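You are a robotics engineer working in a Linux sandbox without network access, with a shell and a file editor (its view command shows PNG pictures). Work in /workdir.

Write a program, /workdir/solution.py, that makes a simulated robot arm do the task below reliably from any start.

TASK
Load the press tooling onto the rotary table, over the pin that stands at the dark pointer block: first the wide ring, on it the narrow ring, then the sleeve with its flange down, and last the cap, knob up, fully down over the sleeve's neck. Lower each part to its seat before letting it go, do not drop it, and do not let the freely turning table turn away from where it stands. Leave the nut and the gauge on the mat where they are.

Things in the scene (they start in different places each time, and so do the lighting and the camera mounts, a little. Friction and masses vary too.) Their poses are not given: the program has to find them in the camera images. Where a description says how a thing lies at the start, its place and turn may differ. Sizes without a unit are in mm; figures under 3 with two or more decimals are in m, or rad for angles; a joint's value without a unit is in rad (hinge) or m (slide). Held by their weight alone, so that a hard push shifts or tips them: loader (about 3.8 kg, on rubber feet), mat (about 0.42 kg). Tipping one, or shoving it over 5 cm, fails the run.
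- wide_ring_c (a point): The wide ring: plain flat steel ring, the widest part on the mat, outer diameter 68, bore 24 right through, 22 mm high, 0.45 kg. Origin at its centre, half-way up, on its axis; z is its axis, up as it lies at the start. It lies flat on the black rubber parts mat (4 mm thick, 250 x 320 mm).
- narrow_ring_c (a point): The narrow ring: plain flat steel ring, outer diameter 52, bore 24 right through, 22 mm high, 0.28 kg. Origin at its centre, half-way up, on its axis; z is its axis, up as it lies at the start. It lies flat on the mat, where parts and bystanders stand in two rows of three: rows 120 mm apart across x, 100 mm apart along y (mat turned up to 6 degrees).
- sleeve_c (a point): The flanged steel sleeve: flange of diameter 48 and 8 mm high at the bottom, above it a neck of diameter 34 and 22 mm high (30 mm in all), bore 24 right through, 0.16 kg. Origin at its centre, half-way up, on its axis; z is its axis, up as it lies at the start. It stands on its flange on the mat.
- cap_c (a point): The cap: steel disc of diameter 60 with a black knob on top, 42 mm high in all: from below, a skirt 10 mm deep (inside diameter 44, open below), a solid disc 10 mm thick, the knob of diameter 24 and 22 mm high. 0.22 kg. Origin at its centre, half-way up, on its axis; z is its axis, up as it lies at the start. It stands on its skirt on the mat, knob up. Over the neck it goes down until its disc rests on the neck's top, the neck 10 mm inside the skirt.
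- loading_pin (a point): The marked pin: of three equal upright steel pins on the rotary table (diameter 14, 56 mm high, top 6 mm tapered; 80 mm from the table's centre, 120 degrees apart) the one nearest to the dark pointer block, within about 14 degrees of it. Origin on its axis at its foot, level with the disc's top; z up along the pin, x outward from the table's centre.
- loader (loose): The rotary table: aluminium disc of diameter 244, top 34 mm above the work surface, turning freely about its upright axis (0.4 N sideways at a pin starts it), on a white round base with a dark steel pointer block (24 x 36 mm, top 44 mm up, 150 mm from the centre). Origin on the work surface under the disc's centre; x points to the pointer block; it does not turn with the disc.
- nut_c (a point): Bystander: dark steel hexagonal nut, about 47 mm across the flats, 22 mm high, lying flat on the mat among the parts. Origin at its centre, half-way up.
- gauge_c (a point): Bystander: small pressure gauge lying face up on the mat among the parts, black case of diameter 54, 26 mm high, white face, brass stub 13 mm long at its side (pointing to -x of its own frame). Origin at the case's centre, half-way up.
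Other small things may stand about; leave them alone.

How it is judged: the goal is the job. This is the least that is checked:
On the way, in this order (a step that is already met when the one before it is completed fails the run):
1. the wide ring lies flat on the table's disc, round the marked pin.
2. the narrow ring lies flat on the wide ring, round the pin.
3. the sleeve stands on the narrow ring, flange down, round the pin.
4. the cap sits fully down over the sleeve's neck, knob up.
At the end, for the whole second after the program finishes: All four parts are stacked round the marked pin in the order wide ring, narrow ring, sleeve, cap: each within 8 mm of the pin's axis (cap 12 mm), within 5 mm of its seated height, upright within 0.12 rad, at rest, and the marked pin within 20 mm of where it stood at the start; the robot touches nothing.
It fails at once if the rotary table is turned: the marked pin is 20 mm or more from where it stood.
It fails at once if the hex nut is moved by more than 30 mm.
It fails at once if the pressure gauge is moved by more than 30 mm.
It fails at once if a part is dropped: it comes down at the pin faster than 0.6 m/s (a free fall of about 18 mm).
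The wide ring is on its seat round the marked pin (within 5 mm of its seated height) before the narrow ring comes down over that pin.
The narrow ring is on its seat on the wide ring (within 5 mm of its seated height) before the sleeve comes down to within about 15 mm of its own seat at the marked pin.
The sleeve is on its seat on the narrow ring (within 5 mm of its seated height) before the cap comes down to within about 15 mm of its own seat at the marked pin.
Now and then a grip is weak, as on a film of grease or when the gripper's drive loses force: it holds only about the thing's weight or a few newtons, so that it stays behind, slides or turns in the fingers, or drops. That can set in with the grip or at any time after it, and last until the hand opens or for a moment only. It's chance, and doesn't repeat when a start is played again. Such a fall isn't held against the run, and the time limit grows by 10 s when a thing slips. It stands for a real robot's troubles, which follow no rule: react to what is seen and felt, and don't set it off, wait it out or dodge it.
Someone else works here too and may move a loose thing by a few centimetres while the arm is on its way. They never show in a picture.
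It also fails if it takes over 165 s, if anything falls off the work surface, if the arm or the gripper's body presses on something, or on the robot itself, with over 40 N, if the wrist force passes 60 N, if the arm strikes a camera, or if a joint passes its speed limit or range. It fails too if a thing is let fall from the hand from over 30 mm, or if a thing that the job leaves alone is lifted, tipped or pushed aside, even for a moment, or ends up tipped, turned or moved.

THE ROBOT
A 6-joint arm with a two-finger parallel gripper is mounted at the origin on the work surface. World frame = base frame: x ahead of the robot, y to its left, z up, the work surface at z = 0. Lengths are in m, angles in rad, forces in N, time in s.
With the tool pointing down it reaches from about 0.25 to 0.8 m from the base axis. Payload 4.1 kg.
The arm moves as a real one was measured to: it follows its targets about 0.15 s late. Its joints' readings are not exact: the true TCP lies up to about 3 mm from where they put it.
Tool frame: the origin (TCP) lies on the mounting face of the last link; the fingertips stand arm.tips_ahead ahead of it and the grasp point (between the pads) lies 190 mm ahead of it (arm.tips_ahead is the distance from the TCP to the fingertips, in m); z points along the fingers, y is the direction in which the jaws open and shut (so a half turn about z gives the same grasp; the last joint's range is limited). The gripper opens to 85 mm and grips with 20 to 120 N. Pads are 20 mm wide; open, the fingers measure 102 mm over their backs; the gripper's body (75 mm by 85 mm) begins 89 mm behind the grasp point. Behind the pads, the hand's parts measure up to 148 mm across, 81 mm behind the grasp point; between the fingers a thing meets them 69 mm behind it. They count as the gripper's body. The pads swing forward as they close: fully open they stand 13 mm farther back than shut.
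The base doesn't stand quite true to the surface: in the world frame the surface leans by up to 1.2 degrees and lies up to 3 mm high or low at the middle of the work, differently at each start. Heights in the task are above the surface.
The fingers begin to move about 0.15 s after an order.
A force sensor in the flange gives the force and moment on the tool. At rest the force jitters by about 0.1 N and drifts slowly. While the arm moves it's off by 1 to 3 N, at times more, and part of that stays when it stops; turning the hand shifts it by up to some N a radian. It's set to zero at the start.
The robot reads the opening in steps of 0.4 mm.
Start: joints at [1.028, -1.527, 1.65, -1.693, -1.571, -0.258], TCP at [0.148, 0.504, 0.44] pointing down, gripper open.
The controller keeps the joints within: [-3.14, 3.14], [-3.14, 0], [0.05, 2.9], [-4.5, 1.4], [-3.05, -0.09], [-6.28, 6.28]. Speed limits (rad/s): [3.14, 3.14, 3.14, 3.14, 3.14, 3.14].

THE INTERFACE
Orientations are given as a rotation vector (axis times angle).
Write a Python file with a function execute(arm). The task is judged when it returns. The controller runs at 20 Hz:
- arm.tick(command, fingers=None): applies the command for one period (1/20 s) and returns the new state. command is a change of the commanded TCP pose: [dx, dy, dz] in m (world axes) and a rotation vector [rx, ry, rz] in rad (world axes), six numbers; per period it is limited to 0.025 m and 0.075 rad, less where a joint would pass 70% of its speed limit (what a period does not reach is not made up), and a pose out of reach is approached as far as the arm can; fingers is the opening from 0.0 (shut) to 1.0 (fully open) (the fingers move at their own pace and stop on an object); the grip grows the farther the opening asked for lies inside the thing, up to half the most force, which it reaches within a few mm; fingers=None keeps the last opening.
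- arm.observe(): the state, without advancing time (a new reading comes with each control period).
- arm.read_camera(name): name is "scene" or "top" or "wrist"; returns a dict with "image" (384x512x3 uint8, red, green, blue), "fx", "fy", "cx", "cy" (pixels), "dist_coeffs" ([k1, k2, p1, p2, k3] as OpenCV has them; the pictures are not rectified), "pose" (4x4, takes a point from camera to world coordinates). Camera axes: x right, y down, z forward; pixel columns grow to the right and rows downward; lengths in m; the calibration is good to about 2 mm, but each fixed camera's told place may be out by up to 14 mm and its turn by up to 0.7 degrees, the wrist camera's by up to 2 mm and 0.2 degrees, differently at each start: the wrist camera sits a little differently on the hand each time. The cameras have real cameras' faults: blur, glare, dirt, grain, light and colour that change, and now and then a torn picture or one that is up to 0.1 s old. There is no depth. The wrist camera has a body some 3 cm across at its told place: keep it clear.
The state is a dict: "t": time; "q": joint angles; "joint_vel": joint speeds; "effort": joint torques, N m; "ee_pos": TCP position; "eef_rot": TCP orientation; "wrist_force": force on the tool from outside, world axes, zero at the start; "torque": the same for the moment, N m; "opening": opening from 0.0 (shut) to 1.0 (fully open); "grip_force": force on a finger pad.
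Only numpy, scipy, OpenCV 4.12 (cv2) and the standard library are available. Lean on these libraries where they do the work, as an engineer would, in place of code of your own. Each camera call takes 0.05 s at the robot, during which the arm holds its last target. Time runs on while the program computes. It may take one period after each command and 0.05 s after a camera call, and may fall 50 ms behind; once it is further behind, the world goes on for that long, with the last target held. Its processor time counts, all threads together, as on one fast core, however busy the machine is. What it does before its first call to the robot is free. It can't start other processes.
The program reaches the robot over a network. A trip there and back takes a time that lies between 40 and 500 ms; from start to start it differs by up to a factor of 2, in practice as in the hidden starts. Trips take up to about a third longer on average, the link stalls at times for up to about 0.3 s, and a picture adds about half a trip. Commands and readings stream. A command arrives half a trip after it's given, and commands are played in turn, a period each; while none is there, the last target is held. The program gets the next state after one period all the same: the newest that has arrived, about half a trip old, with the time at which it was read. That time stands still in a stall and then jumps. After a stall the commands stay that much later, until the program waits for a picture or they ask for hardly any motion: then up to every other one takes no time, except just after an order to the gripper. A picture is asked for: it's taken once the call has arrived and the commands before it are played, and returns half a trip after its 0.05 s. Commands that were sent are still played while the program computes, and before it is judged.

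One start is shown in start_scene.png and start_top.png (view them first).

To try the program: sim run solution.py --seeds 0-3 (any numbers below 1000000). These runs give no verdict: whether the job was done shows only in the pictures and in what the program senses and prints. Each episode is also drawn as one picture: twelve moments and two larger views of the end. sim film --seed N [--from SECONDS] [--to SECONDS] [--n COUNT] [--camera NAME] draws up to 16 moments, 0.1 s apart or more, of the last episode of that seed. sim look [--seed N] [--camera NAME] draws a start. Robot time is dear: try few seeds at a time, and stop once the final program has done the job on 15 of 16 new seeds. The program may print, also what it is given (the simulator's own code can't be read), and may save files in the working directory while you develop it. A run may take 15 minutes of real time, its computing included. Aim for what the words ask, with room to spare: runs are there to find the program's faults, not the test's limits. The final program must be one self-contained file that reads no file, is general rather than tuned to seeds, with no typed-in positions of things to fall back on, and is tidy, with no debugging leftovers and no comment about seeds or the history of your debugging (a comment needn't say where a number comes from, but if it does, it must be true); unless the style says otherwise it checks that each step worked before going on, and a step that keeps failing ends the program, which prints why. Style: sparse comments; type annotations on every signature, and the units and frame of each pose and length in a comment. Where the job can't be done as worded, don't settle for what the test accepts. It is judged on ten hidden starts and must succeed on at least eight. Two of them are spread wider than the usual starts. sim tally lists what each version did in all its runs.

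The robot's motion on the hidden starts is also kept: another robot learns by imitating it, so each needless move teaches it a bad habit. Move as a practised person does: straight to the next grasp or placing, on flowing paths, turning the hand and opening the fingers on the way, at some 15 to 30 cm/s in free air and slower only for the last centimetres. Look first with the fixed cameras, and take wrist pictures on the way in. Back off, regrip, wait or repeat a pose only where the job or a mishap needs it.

View /workdir/start_scene.png

View /workdir/start_top.png

```bash
cd /workdir; ls -la; sim --help; sim run --help; sim look --help; sim film --help; nproc; python -V
```

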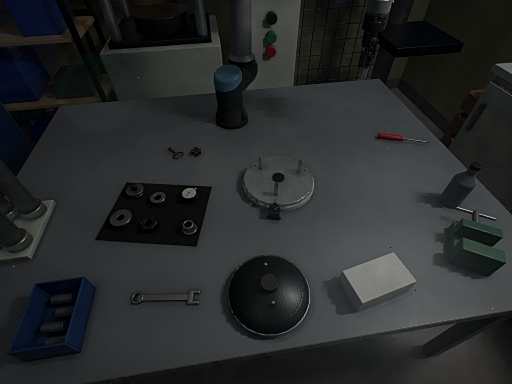

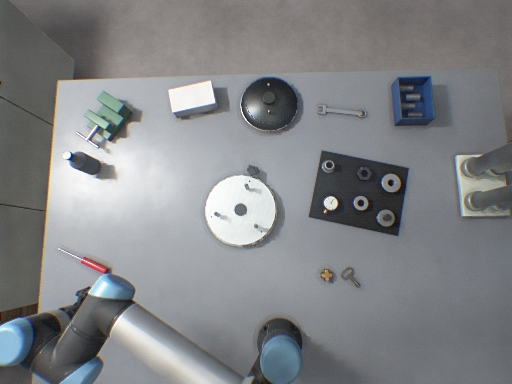

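```text
total 496
drwxr-xr-x  3 agent agent   4096 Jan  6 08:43 .
drwxr-xr-x 23 root  root    4096 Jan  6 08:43 ..
drwxr-xr-x  2 agent agent   4096 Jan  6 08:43 pics
-rw-r--r--  1 agent agent 222528 Jan  1  1970 start_scene.png
-rw-r--r--  1 agent agent 266272 Jan  1  1970 start_top.png
usage: sim [-h] {run,look,film,tally} ...

positional arguments:
  {run,look,film,tally}

options:
  -h, --help            show this help message and exit
usage: sim run [-h] [--seeds SEEDS] [--film] program

positional arguments:
  program

options:
  -h, --help     show this help message and exit
  --seeds SEEDS
  --film
usage: sim look [-h] [--seed SEED] [--camera CAMERA]

options:
  -h, --help       show this help message and exit
  --seed SEED
  --camera CAMERA
usage: sim film [-h] [--seed SEED] [--from START] [--to STOP] [--n N]
                [--camera CAMERA]

options:
  -h, --help       show this help message and exit
  --seed SEED
  --from START
  --to STOP
  --n N
  --camera CAMERA
4
Python 3.13.15
```

```bash
cd /workdir; ls pics; sim look --seed 1; sim look --seed 1 --camera wrist; sim look --seed 2 --camera top; ls -la pics; sim tally; python -c "import cv2,scipy,numpy;print(cv2.__version__,scipy.__version__,numpy.__version__)"; python -c "import matplotlib"
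```

```text
picture: /workdir/pics/look_1.png
picture: /workdir/pics/look_2.png
picture: /workdir/pics/look_3.png
total 836
drwxr-xr-x 2 agent agent   4096 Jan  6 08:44 .
drwxr-xr-x 3 agent agent   4096 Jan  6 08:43 ..
-rw-r--r-- 1 agent agent 244974 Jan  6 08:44 look_1.png
-rw-r--r-- 1 agent agent 210570 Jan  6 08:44 look_2.png
-rw-r--r-- 1 agent agent 385560 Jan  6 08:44 look_3.png
no runs yet
4.12.0 1.16.1 2.3.5
Traceback (most recent call last):
  File "<string>", line 1, in <module>
    import matplotlib
ModuleNotFoundError: No module named 'matplotlib'
```

View /workdir/pics/look_1.png

View /workdir/pics/look_2.png

View /workdir/pics/look_3.png

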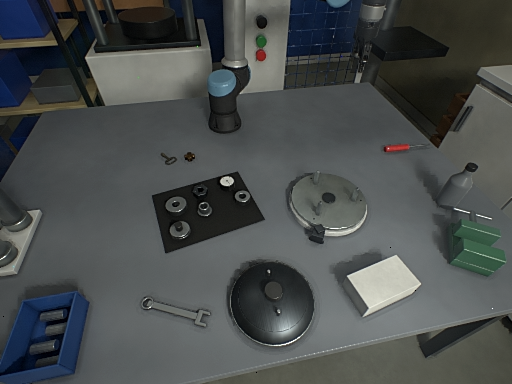

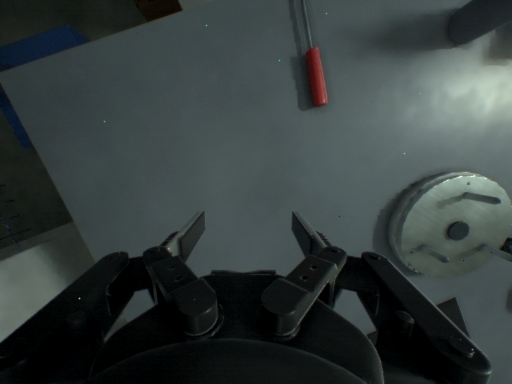

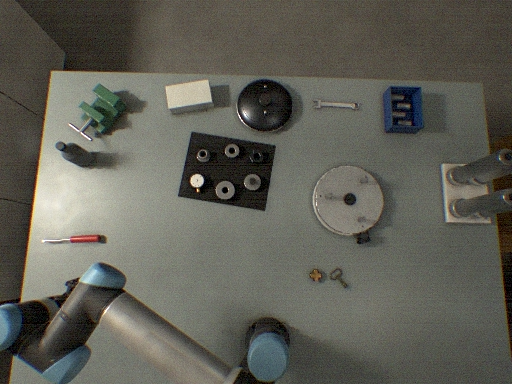

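```bash
cd /workdir; mkdir -p data; cat > probe0.py <<'E'
import numpy as np, pickle, time, os
def execute(arm):
    np.set_printoptions(precision=4,suppress=True)
    s=arm.observe(); out={'s':s}
    n=len([f for f in os.listdir('data') if f.startswith('p0_')])
    for c in ['top','scene','wrist','top']:
        r=arm.read_camera(c); out.setdefault(c,[]).append(r)
        print(c,arm.observe()['t'],{k:v for k,v in r.items() if k!='image'})
    print(s,arm.tips_ahead,[a for a in dir(arm) if a[0]!='_'])
    pickle.dump(out,open('data/p0_%d_%d.pkl'%(n,os.getpid()),'wb'))
E
time sim run probe0.py --seeds 0-1; ls data pics
```

```text
seed 0: ran (2.63 s)
  peaks (forces smoothed over 0.04 s; joint_speed as a share of its limit): {'wrist_N': 0.02, 'joint_speed': 0.0}
  printed:
    top 0.2417 {'fx': 345.12, 'fy': 344.74666666666667, 'cx': 263.21733333333333, 'cy': 191.98, 'dist_coeffs': array([-0.0546,  0.0641,  0.0003, -0.    , -0.0207]), 'pose': array([[-0.013 , -0.9854,  0.1699,  0.3077],
           [-0.9999,  0.0145,  0.0077,  0.0094],
           [-0.0101, -0.1698, -0.9854,  1.2201],
           [ 0.    ,  0.    ,  0.    ,  1.    ]])}
    scene 0.5583 {'fx': 280.0586666666667, 'fy': 280.0586666666667, 'cx': 254.54000000000002, 'cy': 192.07066666666665, 'dist_coeffs': array([0., 0., 0., 0., 0.]), 'pose': array([[ 0.1499,  0.7357, -0.6605,  1.1128],
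           [ 0.9885, -0.0977,  0.1155, -0.0747],
           [ 0.0204, -0.6702, -0.7419,  0.7583],
           [ 0.    ,  0.    ,  0.    ,  1.    ]])}
    wrist 0.9 {'fx': 186.75558484349256, 'fy': 186.40131795716636, 'cx': 253.14665568369026, 'cy': 193.7204942339374, 'dist_coeffs': array([0., 0., 0., 0., 0.]), 'pose': array([[ 0.9598, -0.2737, -0.0621,  0.1705],
           [-0.2807, -0.9364, -0.2107,  0.5646],
           [-0.0004,  0.2197, -0.9756,  0.4211],
           [ 0.    ,  0.    ,  0.    ,  1.    ]])}
    top 1.225 {'fx': 345.12, 'fy': 344.74666666666667, 'cx': 263.21733333333333, 'cy': 191.98, 'dist_coeffs': array([-0.0546,  0.0641,  0.0003, -0.    , -0.0207]), 'pose': array([[-0.013 , -0.9854,  0.1699,  0.3077],
           [-0.9999,  0.0145,  0.0077,  0.0094],
           [-0.0101, -0.1698, -0.9854,  1.2201],
           [ 0.    ,  0.    ,  0.    ,  1.    ]])}
    {'t': 0.0, 'q': array([ 1.0279, -1.5271,  1.6496, -1.6932, -1.5708, -0.2581]), 'joint_vel': array([ 0.0008, -0.0003, -0.0014, -0.0005, -0.0013, -0.0002]), 'effort': array([  0.0108, -25.3029, -22.907 ,  -2.524 ,  -0.0158,   0.0113]), 'ee_pos': array([0.1475, 0.5039, 0.4397]), 'eef_rot': array([ 2.5142,  1.8837, -0.0001]), 'wrist_force': array([0., 0., 0.]), 'torque': array([-0.0001, -0.001 ,  0.0006]), 'grip_force': 0.0, 'opening': 0.9981030444964871} 0.2085 ['Unreachable', 'observe', 'read_camera', 'tick', 'tips_ahead']
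seed 1: ran (2.73 s)
  peaks (forces smoothed over 0.04 s; joint_speed as a share of its limit): {'wrist_N': 0.04, 'joint_speed': 0.0}
  printed:
    top 0.25 {'fx': 345.12, 'fy': 344.74666666666667, 'cx': 263.21733333333333, 'cy': 191.98, 'dist_coeffs': array([-0.0546,  0.0641,  0.0003, -0.    , -0.0207]), 'pose': array([[-0.0197, -0.9865,  0.1627,  0.3003],
           [-0.9998,  0.0208,  0.005 ,  0.038 ],
           [-0.0083, -0.1626, -0.9867,  1.2355],
           [ 0.    ,  0.    ,  0.    ,  1.    ]])}
    scene 0.6167 {'fx': 280.0586666666667, 'fy': 280.0586666666667, 'cx': 254.54000000000002, 'cy': 192.07066666666665, 'dist_coeffs': array([0., 0., 0., 0., 0.]), 'pose': array([[ 0.1905,  0.7038, -0.6844,  1.1305],
           [ 0.9817, -0.1319,  0.1376, -0.0846],
           [ 0.0066, -0.6981, -0.716 ,  0.7005],
           [ 0.    ,  0.    ,  0.    ,  1.    ]])}
    wrist 0.9583 {'fx': 186.75558484349256, 'fy': 186.40131795716636, 'cx': 253.14665568369026, 'cy': 193.7204942339374, 'dist_coeffs': array([0., 0., 0., 0., 0.]), 'pose': array([[ 0.9598, -0.2737, -0.0621,  0.1705],
           [-0.2807, -0.9364, -0.2107,  0.5646],
           [-0.0004,  0.2197, -0.9756,  0.4211],
           [ 0.    ,  0.    ,  0.    ,  1.    ]])}
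    top 1.3333 {'fx': 345.12, 'fy': 344.74666666666667, 'cx': 263.21733333333333, 'cy': 191.98, 'dist_coeffs': array([-0.0546,  0.0641,  0.0003, -0.    , -0.0207]), 'pose': array([[-0.0197, -0.9865,  0.1627,  0.3003],
           [-0.9998,  0.0208,  0.005 ,  0.038 ],
           [-0.0083, -0.1626, -0.9867,  1.2355],
           [ 0.    ,  0.    ,  0.    ,  1.    ]])}
    {'t': 0.0, 'q': array([ 1.0279, -1.5271,  1.6496, -1.6932, -1.5708, -0.2581]), 'joint_vel': array([-0.0002,  0.0003, -0.0013,  0.0002,  0.0013,  0.0013]), 'effort': array([ -0.4779, -24.569 , -22.972 ,  -2.5515,   0.0028,   0.0263]), 'ee_pos': array([0.1475, 0.5039, 0.4397]), 'eef_rot': array([ 2.5142,  1.8837, -0.0001]), 'wrist_force': array([0., 0., 0.]), 'torque': array([0.0114, 0.0076, 0.0043]), 'grip_force': 0.0, 'opening': 0.9981030444964871} 0.2085 ['Unreachable', 'observe', 'read_camera', 'tick', 'tips_ahead']
2 run
data:
p0_0_1075.pkl
p0_0_1076.pkl

pics:
look_1.png
look_2.png
look_3.png

real	0m6.075s
user	0m0.041s
sys	0m0.009s
```

```bash
cd /workdir; mkdir -p looks; for s in $(seq 0 47); do f=$(sim look --seed $s --camera top | awk '{print $2}'); mv $f looks/top_$s.png; done; cat > mont.py <<'E'
import cv2, numpy as np
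def mont(ims, cols, path, scale=1):
    h=max(i.shape[0] for i in ims); w=max(i.shape[1] for i in ims)
    rows=-(-len(ims)//cols); M=np.zeros((rows*h,cols*w,3),np.uint8)
    for k,i in enumerate(ims):
        if i.ndim==2: i=cv2.cvtColor(i,cv2.COLOR_GRAY2BGR)
        M[k//cols*h:k//cols*h+i.shape[0],k%cols*w:k%cols*w+i.shape[1]]=i
    if scale!=1: M=cv2.resize(M,None,fx=scale,fy=scale,interpolation=cv2.INTER_CUBIC)
    cv2.imwrite(path,M)
E
python -c "
from mont import *
for k in range(2): mont([cv2.imread(f'looks/top_{s}.png')[70:310,110:470] for s in range(24*k,24*k+24)],5,f'pics/m{k}.png')"
```

View /workdir/pics/m0.png

View /workdir/pics/m1.png

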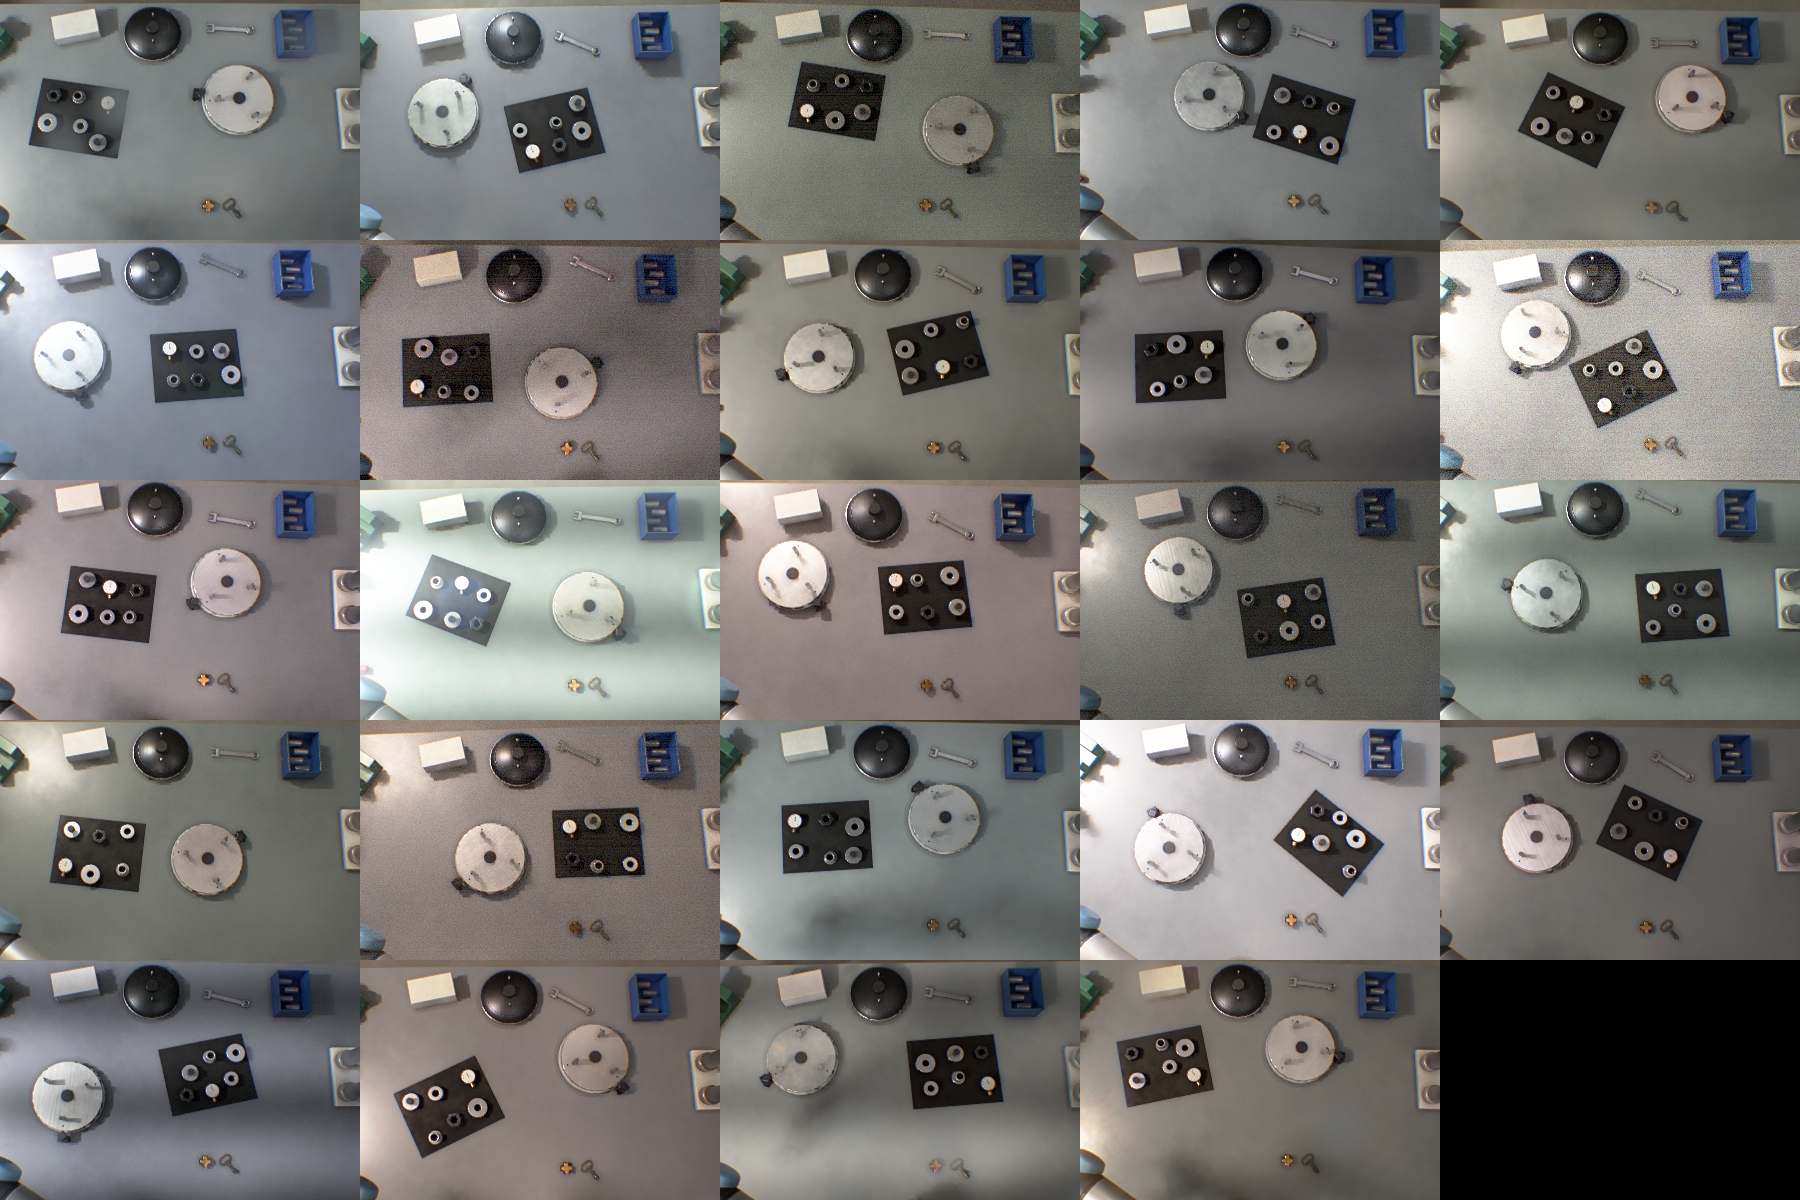

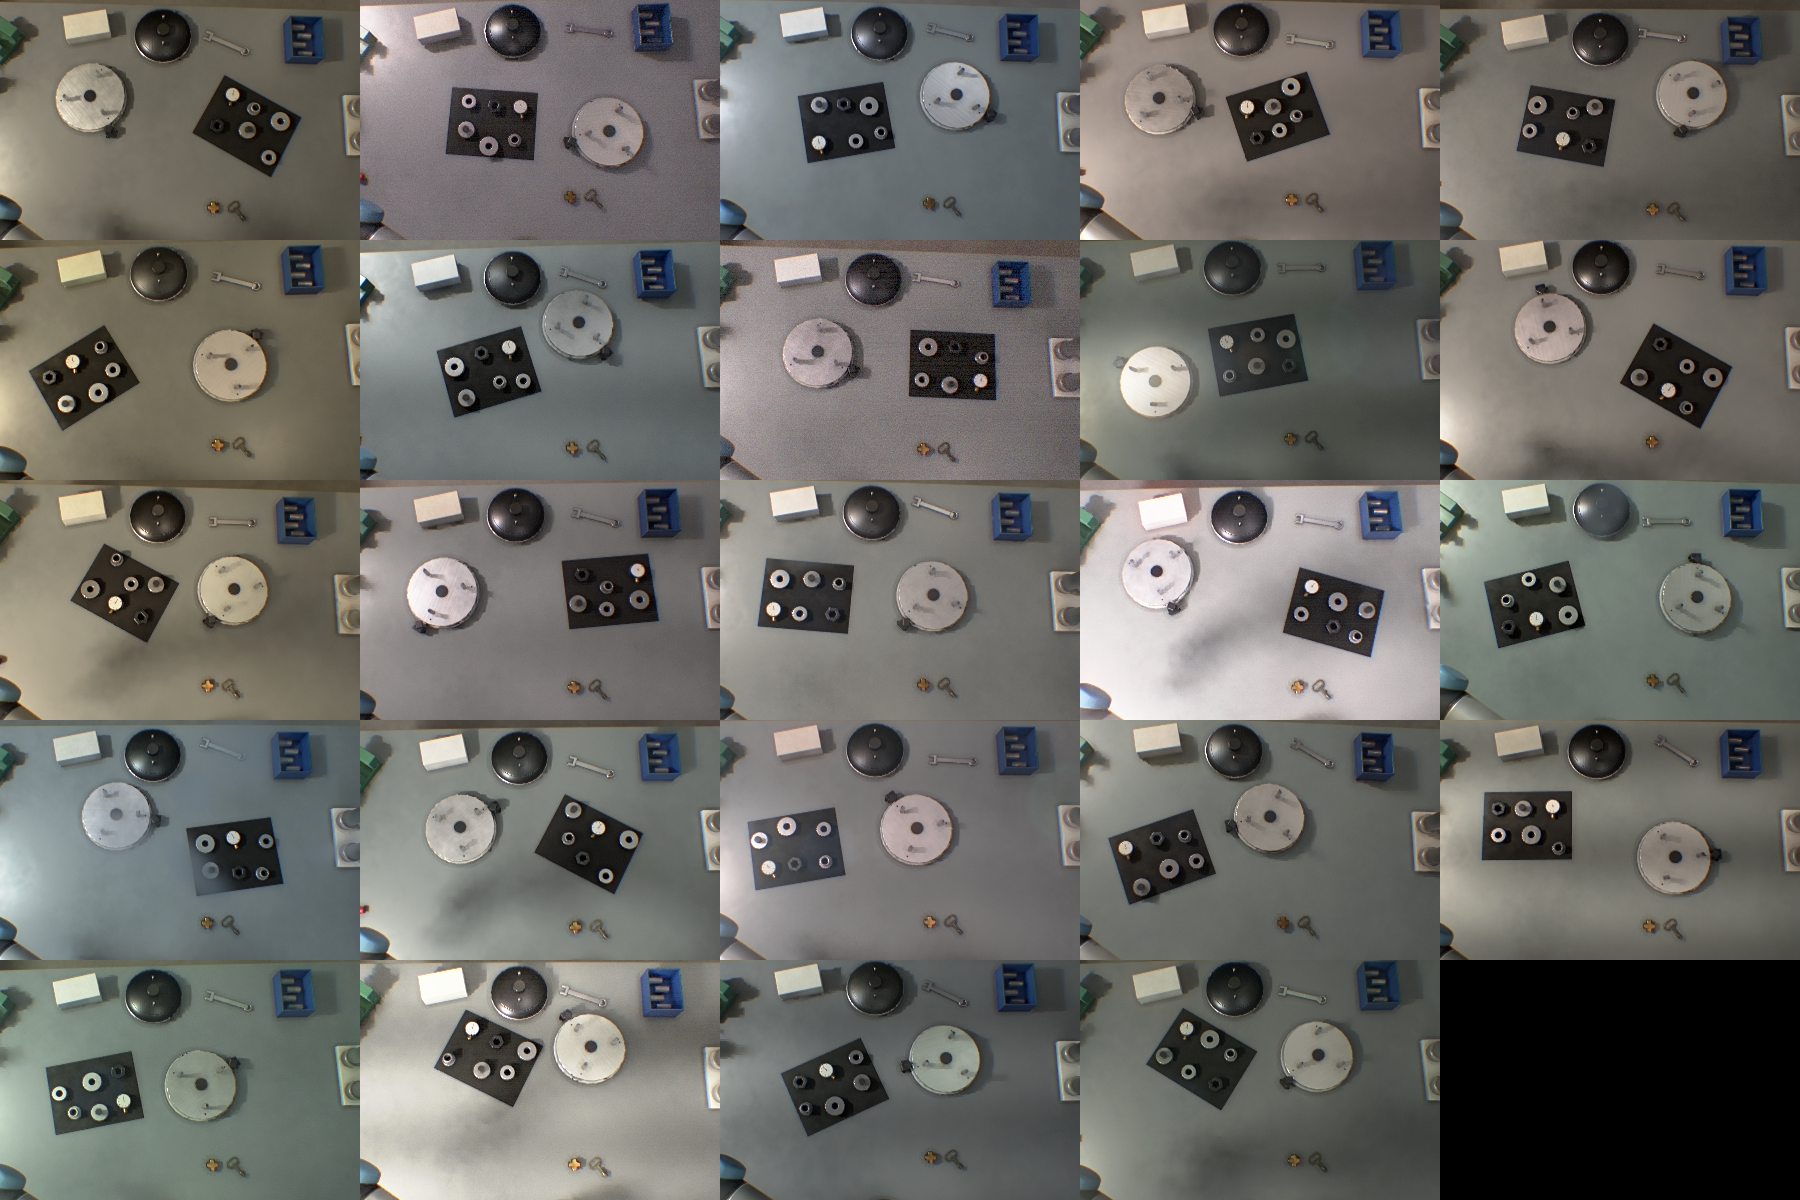

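```bash
cd /workdir; cat > base.py <<'E'
from __future__ import annotations
import cv2, numpy as np
from scipy.spatial.transform import Rotation
cv2.setNumThreads(1)
class View:
    def __init__(self, shot):
        self.rgb=shot['image']; self.pose=np.asarray(shot['pose'],float)
        self.f=np.array([shot['fx'],shot['fy']]); self.c=np.array([shot['cx'],shot['cy']]); self.dist=np.asarray(shot['dist_coeffs'],float)
        self.eye=self.pose[:3,3]
        self.grey=cv2.cvtColor(self.rgb,cv2.COLOR_RGB2GRAY).astype(np.float32)
    def project(self,p):
        q=(p-self.eye)@self.pose[:3,:3]
        u=q[...,:2]/np.maximum(q[...,2:],1e-3)
        if self.dist.any():
            k1,k2,p1,p2,k3=self.dist
            r2=np.minimum((u*u).sum(-1,keepdims=True),1.0)
            u=u*(1+r2*(k1+r2*(k2+r2*k3)))
        return u*self.f+self.c
    def plan(self,lo,shape,step,z):
        X,Y=np.meshgrid(lo[0]+step*np.arange(shape[0]),lo[1]+step*np.arange(shape[1]),indexing='ij')
        uv=self.project(np.dstack([X,Y,np.full_like(X,z)])).astype(np.float32)
        return cv2.remap(self.grey,uv,None,cv2.INTER_LINEAR,borderMode=cv2.BORDER_REPLICATE)
def coarse(v):
    step=.004; lo=np.array([.1,-.65]); sh=(200,325)
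    g=np.log(cv2.GaussianBlur(v.plan(lo,sh,step,.034),(0,0),.7)+10)
    gr=cv2.Sobel(g,-1,0,1)/8+1j*cv2.Sobel(g,-1,1,0)/8
    u=gr/np.hypot(abs(gr),.03)
    k=np.arange(-33,34); z=(k[:,None]+1j*k[None])*step; r=abs(z); d=z/np.maximum(r,1e-9)
    def corr(f,K): return cv2.filter2D(f.real.astype(np.float32),-1,K.real.astype(np.float32))+cv2.filter2D(f.imag.astype(np.float32),-1,K.imag.astype(np.float32))
    rim=np.exp(-.5*((r-.122)/.003)**2); hub=np.exp(-.5*((r-.02)/.003)**2)
    s=np.minimum(corr(u*u,rim*d*d/rim.sum())*2,corr(u,hub*d/hub.sum()))
    ij=np.unravel_index(s.argmax(),s.shape); c=lo+step*np.array(ij)
    a=np.radians(np.arange(0,360,2.)); rr=np.linspace(.136,.16,5)
    P=np.dstack([c[0]+rr[:,None]*np.cos(a),c[1]+rr[:,None]*np.sin(a),np.full((5,180),.044)])
    pr=np.log(cv2.remap(v.grey,v.project(P).astype(np.float32),None,cv2.INTER_LINEAR)+10).mean(0)
    from scipy.ndimage import uniform_filter1d as uf
    m=uf(pr,5,mode='wrap'); dip=np.minimum(np.roll(m,8),np.roll(m,-8))-m
    pa=a[dip.argmax()]
    step=.008; sh=(100,163)
    g=np.log(cv2.resize(v.plan(lo-.002,(200,326),.004,.004),(163,100),interpolation=cv2.INTER_AREA)+10)
    k=np.arange(-28,29); z=(k[:,None]+1j*k[None])*step; best=(-9,)
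    for t in np.radians(np.arange(-90,90,6)):
        w=z*np.exp(-1j*t); e=np.maximum(abs(w.real)-.125,abs(w.imag)-.16)
        o=(e>0)&(e<.02); i=(e<0)&(e>-.02)
        sc=cv2.filter2D(g,-1,(o/o.sum()-i/i.sum()).astype(np.float32))
        ij=np.unravel_index(sc.argmax(),sc.shape)
        if sc.max()>best[0]: best=(sc.max(),lo+step*np.array(ij),t)
    return c,s.max(),pa,dip.max(),best
E
cat > t1.py <<'E'
from base import *; from mont import *; import pickle,time
sh=pickle.load(open('data/p0_0_1075.pkl','rb'))['top'][0]
ims=[]
for s in range(48):
    im=cv2.imread(f'looks/top_{s}.png'); v=View(dict(sh,image=im[...,::-1].copy()))
    t=time.time(); c,sc,pa,dp,b=coarse(v); print(s,c.round(3),round(sc,2),round(dp,2),round(b[0],2),b[1].round(3),round(time.time()-t,3))
    P=lambda x,y,z:tuple(v.project(np.array([x,y,z])).round().astype(int).tolist())
    cv2.line(im,P(*c,.034),P(c[0]+.15*np.cos(pa),c[1]+.15*np.sin(pa),.044),(0,0,255))
    q=[complex(*b[1])+np.exp(1j*b[2])*complex(x,y) for x,y in[(.125,.16),(.125,-.16),(-.125,-.16),(-.125,.16)]]
    cv2.polylines(im,[np.array([P(w.real,w.imag,.004) for w in q])],True,(0,255,0))
    ims.append(im[90:270,120:440])
mont(ims,6,'pics/m0.png')
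E
python t1.py
```

View /workdir/pics/m0.png

```text
0 [ 0.58  -0.262] 0.98 0.73 0.52 [0.524 0.318] 0.077
1 [0.54  0.298] 0.96 0.43 0.76 [ 0.476 -0.098] 0.064
2 [ 0.468 -0.258] 0.98 0.55 1.0 [0.588 0.174] 0.065
3 [0.604 0.13 ] 0.98 0.43 0.84 [ 0.516 -0.21 ] 0.071
4 [ 0.584 -0.31 ] 0.99 0.54 0.83 [0.516 0.126] 0.064
5 [0.532 0.346] 0.94 0.15 0.61 [ 0.492 -0.114] 0.066
6 [ 0.428 -0.122] 0.98 0.71 0.95 [0.484 0.286] 0.064
7 [0.524 0.238] 0.99 0.72 0.89 [ 0.54  -0.186] 0.066
8 [ 0.564 -0.13 ] 0.99 0.36 0.93 [0.492 0.238] 0.063
9 [0.612 0.25 ] 0.98 0.47 0.72 [ 0.444 -0.058] 0.063
10 [ 0.568 -0.222] 0.98 0.66 0.79 [0.5   0.206] 0.064
11 [ 0.48  -0.222] 0.97 0.22 0.38 [0.516 0.246] 0.074
12 [0.608 0.334] 0.98 0.38 0.91 [ 0.524 -0.138] 0.062
13 [0.624 0.238] 0.97 0.27 0.78 [ 0.444 -0.138] 0.063
14 [0.536 0.21 ] 0.97 0.4 0.77 [ 0.484 -0.274] 0.063
15 [ 0.436 -0.146] 0.98 0.5 0.67 [0.468 0.246] 0.062
16 [0.448 0.126] 0.99 0.53 0.97 [ 0.5   -0.266] 0.062
17 [ 0.584 -0.214] 0.99 0.72 0.99 [0.532 0.214] 0.064
18 [0.484 0.27 ] 0.95 0.43 0.81 [ 0.5   -0.298] 0.062
19 [0.524 0.246] 0.98 0.43 0.79 [ 0.54  -0.162] 0.062
20 [0.456 0.346] 0.97 0.44 0.84 [ 0.532 -0.154] 0.062
21 [ 0.584 -0.25 ] 0.98 0.66 0.81 [0.42  0.278] 0.063
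22 [0.592 0.302] 0.97 0.73 1.06 [ 0.54 -0.25] 0.064
23 [ 0.62  -0.202] 0.99 0.62 0.72 [0.572 0.294] 0.064
24 [0.6  0.27] 0.99 0.52 0.88 [ 0.484 -0.298] 0.062
25 [ 0.46 -0.29] 0.98 0.54 0.73 [0.5   0.126] 0.062
26 [ 0.592 -0.254] 0.98 0.52 0.83 [0.508 0.142] 0.066
27 [0.592 0.31 ] 0.98 0.44 0.83 [ 0.524 -0.114] 0.063
28 [ 0.596 -0.314] 0.98 0.47 0.7 [0.5   0.142] 0.065
29 [ 0.488 -0.23 ] 0.97 0.39 0.81 [0.452 0.294] 0.064
30 [ 0.64  -0.194] 0.99 0.59 0.9 [0.476 0.134] 0.068
31 [0.54  0.242] 0.97 0.51 0.83 [ 0.492 -0.242] 0.064
32 [0.436 0.322] 0.93 0.12 0.51 [ 0.532 -0.042] 0.063
33 [0.632 0.198] 0.98 0.68 0.98 [ 0.452 -0.25 ] 0.063
34 [ 0.54  -0.242] 0.99 0.46 0.8 [0.548 0.15 ] 0.062
35 [0.544 0.298] 0.99 0.65 0.89 [ 0.54  -0.306] 0.063
36 [ 0.52 -0.17] 0.98 0.49 0.74 [0.532 0.286] 0.064
37 [0.62  0.318] 0.98 0.48 0.89 [ 0.46  -0.322] 0.064
38 [ 0.512 -0.322] 0.98 0.55 0.87 [0.508 0.262] 0.064
39 [0.604 0.174] 0.93 0.5 0.65 [ 0.444 -0.242] 0.065
40 [0.56  0.234] 0.98 0.58 0.79 [ 0.5   -0.226] 0.065
41 [ 0.548 -0.11 ] 0.98 0.53 0.46 [0.492 0.326] 0.084
42 [ 0.588 -0.09 ] 0.98 0.65 0.82 [0.46  0.302] 0.087
43 [ 0.44  -0.242] 0.99 0.82 0.89 [0.572 0.286] 0.067
44 [ 0.488 -0.122] 0.98 0.49 0.64 [0.468 0.262] 0.072
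45 [ 0.624 -0.238] 0.99 0.35 0.71 [0.604 0.134] 0.07
46 [ 0.58  -0.218] 0.98 0.68 0.75 [0.492 0.19 ] 0.066
47 [ 0.592 -0.262] 0.98 0.68 0.69 [0.596 0.158] 0.065
```

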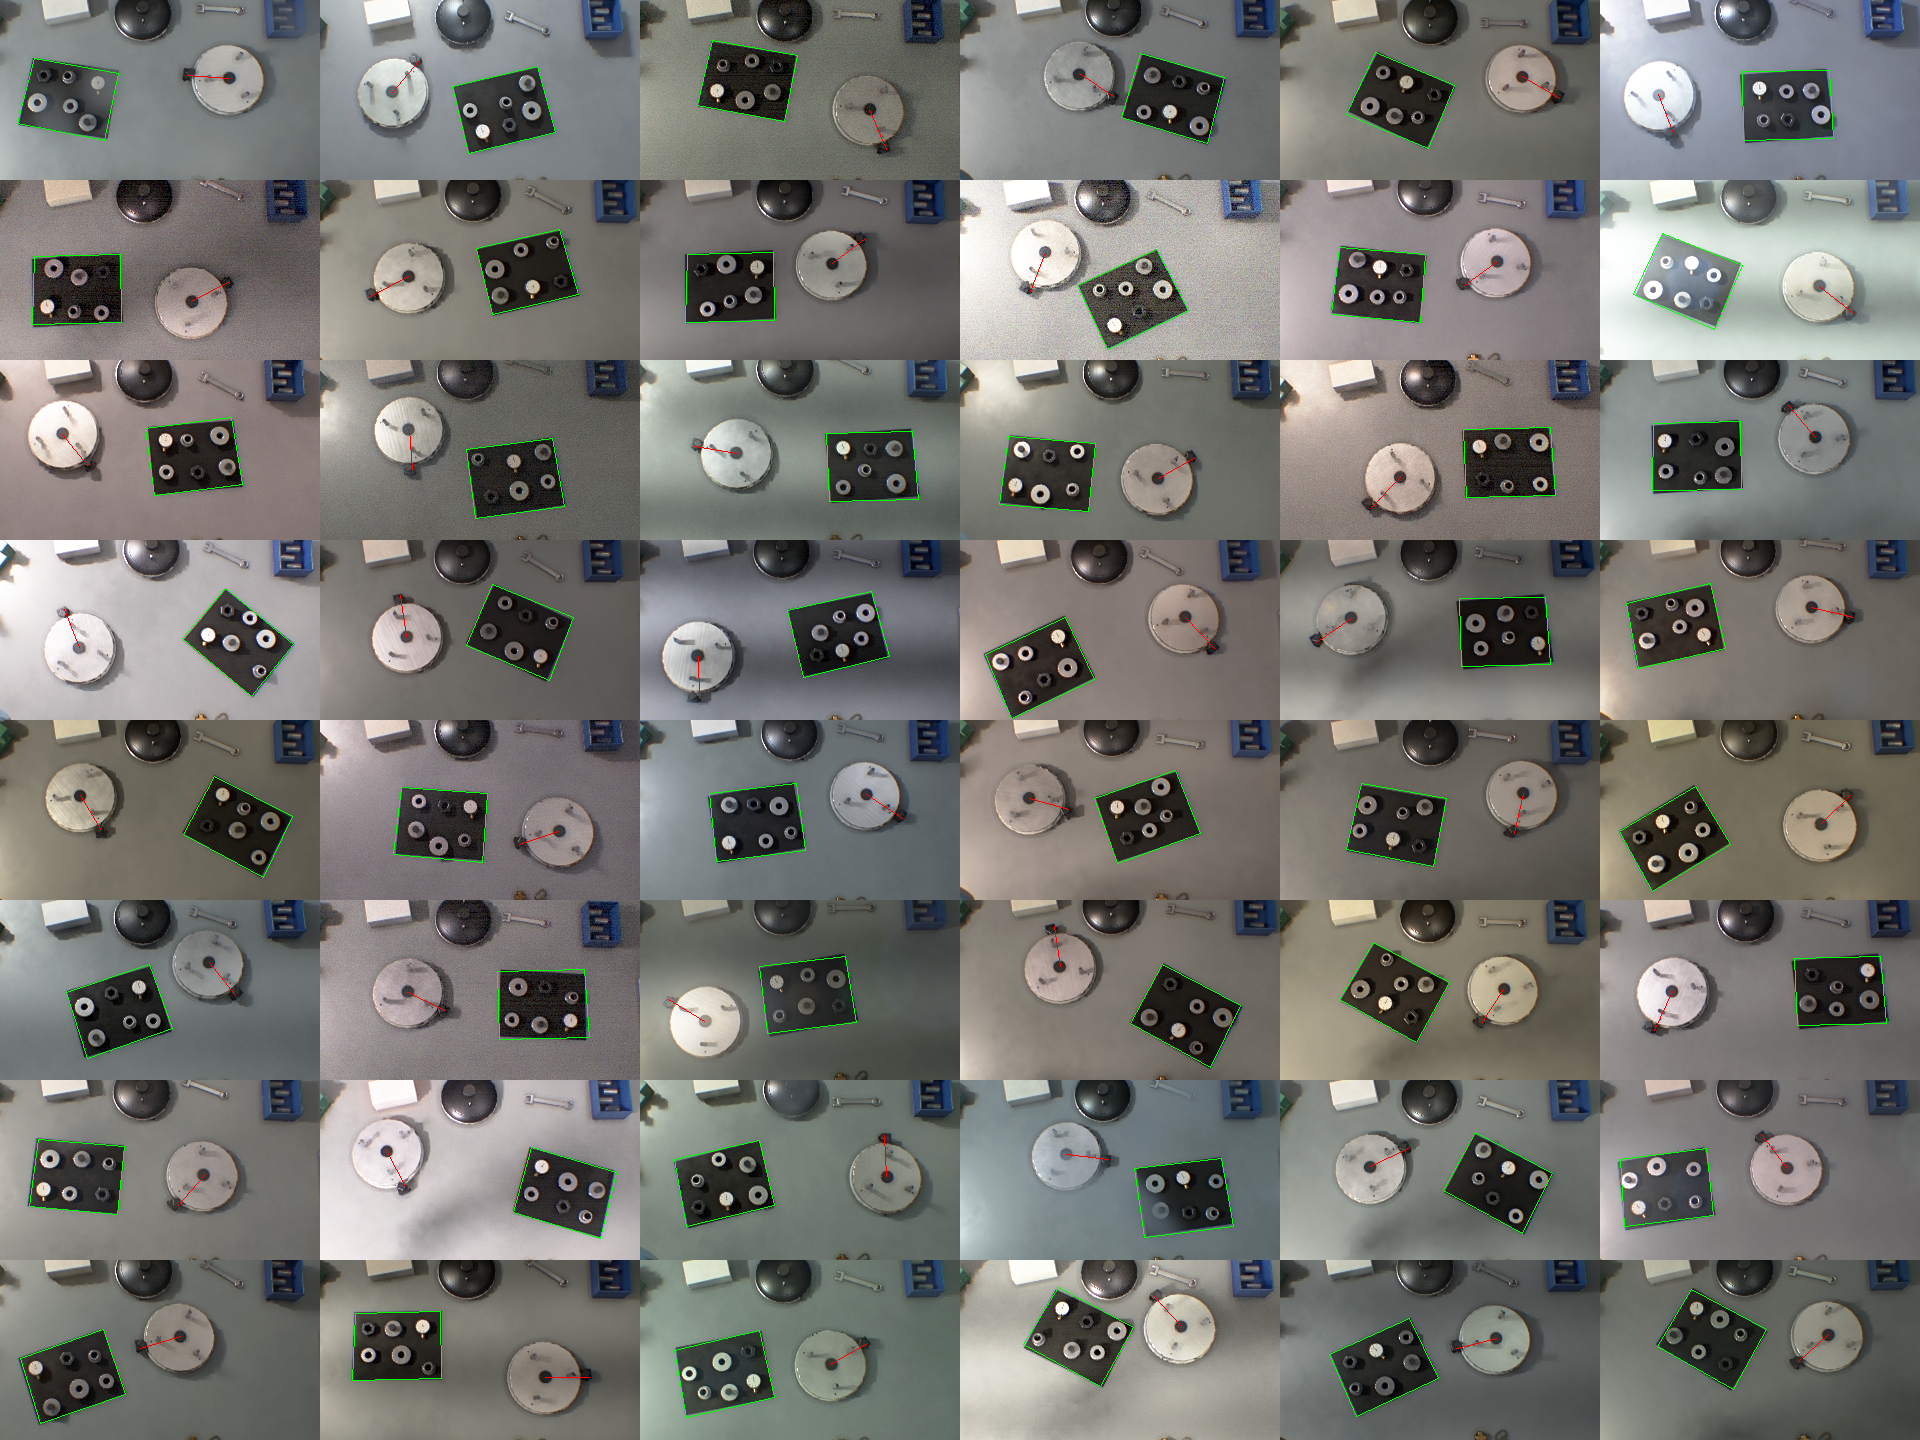

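```bash
cd /workdir; (cat base.py; cat <<'E'
import pickle,os
def Rz(y): return Rotation.from_euler('z',y)*Rotation.from_euler('x',np.pi)
def execute(arm):
    np.set_printoptions(precision=4,suppress=True)
    s=arm.observe(); p=s['ee_pos'].copy(); R=Rotation.from_rotvec(s['eef_rot']); shots=[]; log=[]
    def tick(d,f=None):
        s=arm.tick(d,f); log.append((p.copy(),s)); return s
    def go(t,yaw,f=None):
        nonlocal p,R
        d=np.array(t)-p; w=(Rz(yaw)*R.inv()).as_rotvec()
        n=int(max(np.linalg.norm(d)/.2,np.linalg.norm(w)/.75,.5)*20); u=np.linspace(0,1,n+1); u=u**3*(10-15*u+6*u*u)
        for k in np.diff(u): p=p+d*k; tick(np.r_[d*k,w*k],f)
        R=Rz(yaw)
    def snap(c,tag):
        r=arm.read_camera(c); shots.append((tag,r,arm.observe(),p.copy(),R.as_matrix())); return View(r)
    v=snap('top','top'); snap('scene','scene'); snap('wrist','w0')
    c,_,pa,_,(_,m,_)=coarse(v); pin=c+.08*np.array([np.cos(pa),np.sin(pa)])
    yaw=np.arctan2(*(pin-m)[::-1]); yaw=np.clip(yaw,-1,1.5); ex=np.array([np.cos(yaw),np.sin(yaw)])
    go([*(m-.05*ex),.40],yaw); snap('wrist','mat40'); snap('wrist','mat40b')
    go([*(m-.08*ex),.29],yaw); snap('wrist','mat29');
    go([*(m+.03*ex),.29],yaw); snap('wrist','mat29');
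    go([*(pin-.12*ex),.325],yaw,.6); snap('wrist','pin120');
    go([*(pin-.065*ex),.32],yaw); snap('wrist','pin65'); snap('wrist','pin65b')
    go([*(pin),.32],yaw); snap('wrist','pin0')
    if os.path.exists('touch'):
        go([*c,.32],yaw,0); go([*c,.262],yaw); snap('wrist','hub'); f0=tick(np.zeros(6))['wrist_force'][2]
        for k in range(140):
            p[2]-=.0002; s=tick([0,0,-.0002,0,0,0])
            if s['wrist_force'][2]-f0>5: break
        for k in range(15): tick(np.zeros(6))
        for q,s in log[-32:]: print(round(s['t'],2),q[2].round(4),s['ee_pos'],s['wrist_force'],s['opening'])
        go([*c,.32],yaw)
    pickle.dump((shots,log),open('data/p1_%.3f_%.3f.pkl'%tuple(c),'wb'))
E
) > probe1.py; touch touch; sim run probe1.py --seeds 0; rm touch; sim run probe1.py --seeds 5-6; ls data
```

```text
seed 0: ran (18.23 s, 0.08 s of it while the program computed)
  peaks (forces smoothed over 0.04 s; joint_speed as a share of its limit): {'wrist_N': 23.28, 'joint_speed': 0.31}
  printed:
    14.64 0.251 [ 0.596  -0.286   0.2524] [  4.55   -19.7912  -0.142 ] 0.0
    14.71 0.2508 [ 0.596  -0.286   0.2522] [  4.8019 -19.4613   0.1105] 0.0
    14.75 0.2506 [ 0.596 -0.286  0.252] [  4.4513 -19.6471   0.1739] 0.0
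    14.81 0.2504 [ 0.596  -0.286   0.2518] [  5.0681 -19.1908   0.275 ] 0.0
    14.87 0.2502 [ 0.596  -0.286   0.2515] [  4.4643 -19.2874  -0.2071] 0.0
    14.9 0.25 [ 0.596  -0.286   0.2514] [  4.4161 -19.6785   0.0879] 0.0
    14.95 0.2498 [ 0.596  -0.286   0.2512] [  4.5839 -19.5145  -0.1682] 0.0
    15.01 0.2496 [ 0.596 -0.286  0.251] [  4.3444 -19.4886   0.1712] 0.0
    15.06 0.2494 [ 0.596  -0.286   0.2508] [  4.669  -18.9164   0.1276] 0.0
    15.11 0.2492 [ 0.596  -0.286   0.2506] [  4.8461 -19.1766  -0.0078] 0.0
    15.16 0.249 [ 0.596  -0.286   0.2504] [  4.4449 -19.2765   0.0077] 0.0
    15.21 0.2488 [ 0.596  -0.286   0.2502] [  4.4676 -19.6201   0.061 ] 0.0
    15.26 0.2486 [ 0.596 -0.286  0.25 ] [  4.4548 -19.5506   0.1831] 0.0
    15.31 0.2484 [ 0.596  -0.286   0.2498] [  4.4599 -19.4382   0.1284] 0.0
    15.36 0.2482 [ 0.596  -0.286   0.2496] [  4.7825 -19.7051   0.6664] 0.0
    15.41 0.248 [ 0.596  -0.286   0.2495] [  3.306  -18.6658   4.6481] 0.0
    15.46 0.2478 [ 0.596  -0.286   0.2494] [  2.3976 -17.5555   6.9869] 0.0
    15.51 0.2478 [ 0.596  -0.286   0.2494] [  0.9874 -17.232    8.8535] 0.0
    15.56 0.2478 [ 0.596  -0.2859  0.2494] [ -0.1912 -16.7431  11.5398] 0.0
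    15.61 0.2478 [ 0.596  -0.2859  0.2493] [ -1.2983 -15.8353  13.5816] 0.0
    15.65 0.2478 [ 0.596  -0.2859  0.2493] [ -1.634  -15.4522  15.626 ] 0.0
    15.71 0.2478 [ 0.596  -0.2859  0.2493] [ -2.9049 -14.0214  18.5811] 0.0
    15.77 0.2478 [ 0.596  -0.2859  0.2492] [ -3.7566 -14.0317  20.0735] 0.0
    15.81 0.2478 [ 0.596  -0.2859  0.2492] [ -4.0839 -14.0917  20.2528] 0.0
    15.85 0.2478 [ 0.5959 -0.2859  0.2492] [ -4.2307 -13.3484  20.6645] 0.0
    15.91 0.2478 [ 0.596  -0.2858  0.2492] [ -4.4467 -13.1217  20.5165] 0.0
    15.96 0.2478 [ 0.5959 -0.2858  0.2492] [ -4.3843 -13.551   20.6484] 0.0
    16.01 0.2478 [ 0.5959 -0.2858  0.2492] [ -4.305  -13.341   20.6865] 0.0
    16.07 0.2478 [ 0.5959 -0.2858  0.2492] [ -4.1721 -13.7116  20.3606] 0.0
    16.09 0.2478 [ 0.5959 -0.2858  0.2492] [ -4.4158 -13.5395  20.9252] 0.0
    16.15 0.2478 [ 0.5959 -0.2858  0.2492] [ -4.4189 -13.5826  20.6162] 0.0
    16.21 0.2478 [ 0.5959 -0.2858  0.2492] [ -4.5968 -13.4932  20.5727] 0.0
seed 0 drawn, picture: /workdir/pics/film_3_0.png
1 run
seed 5: ran (12.31 s, 0.12 s of it while the program computed)
  peaks (forces smoothed over 0.04 s; joint_speed as a share of its limit): {'wrist_N': 1.96, 'joint_speed': 0.37}
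seed 6: ran (11.41 s, 0.08 s of it while the program computed)
  peaks (forces smoothed over 0.04 s; joint_speed as a share of its limit): {'wrist_N': 1.95, 'joint_speed': 0.31}
seed 5 drawn, picture: /workdir/pics/film_5_5.png
seed 6 drawn, picture: /workdir/pics/film_5_6.png
2 run
p0_0_1075.pkl
p0_0_1076.pkl
p1_0.444_-0.154.pkl
p1_0.528_0.318.pkl
p1_0.596_-0.286.pkl
```

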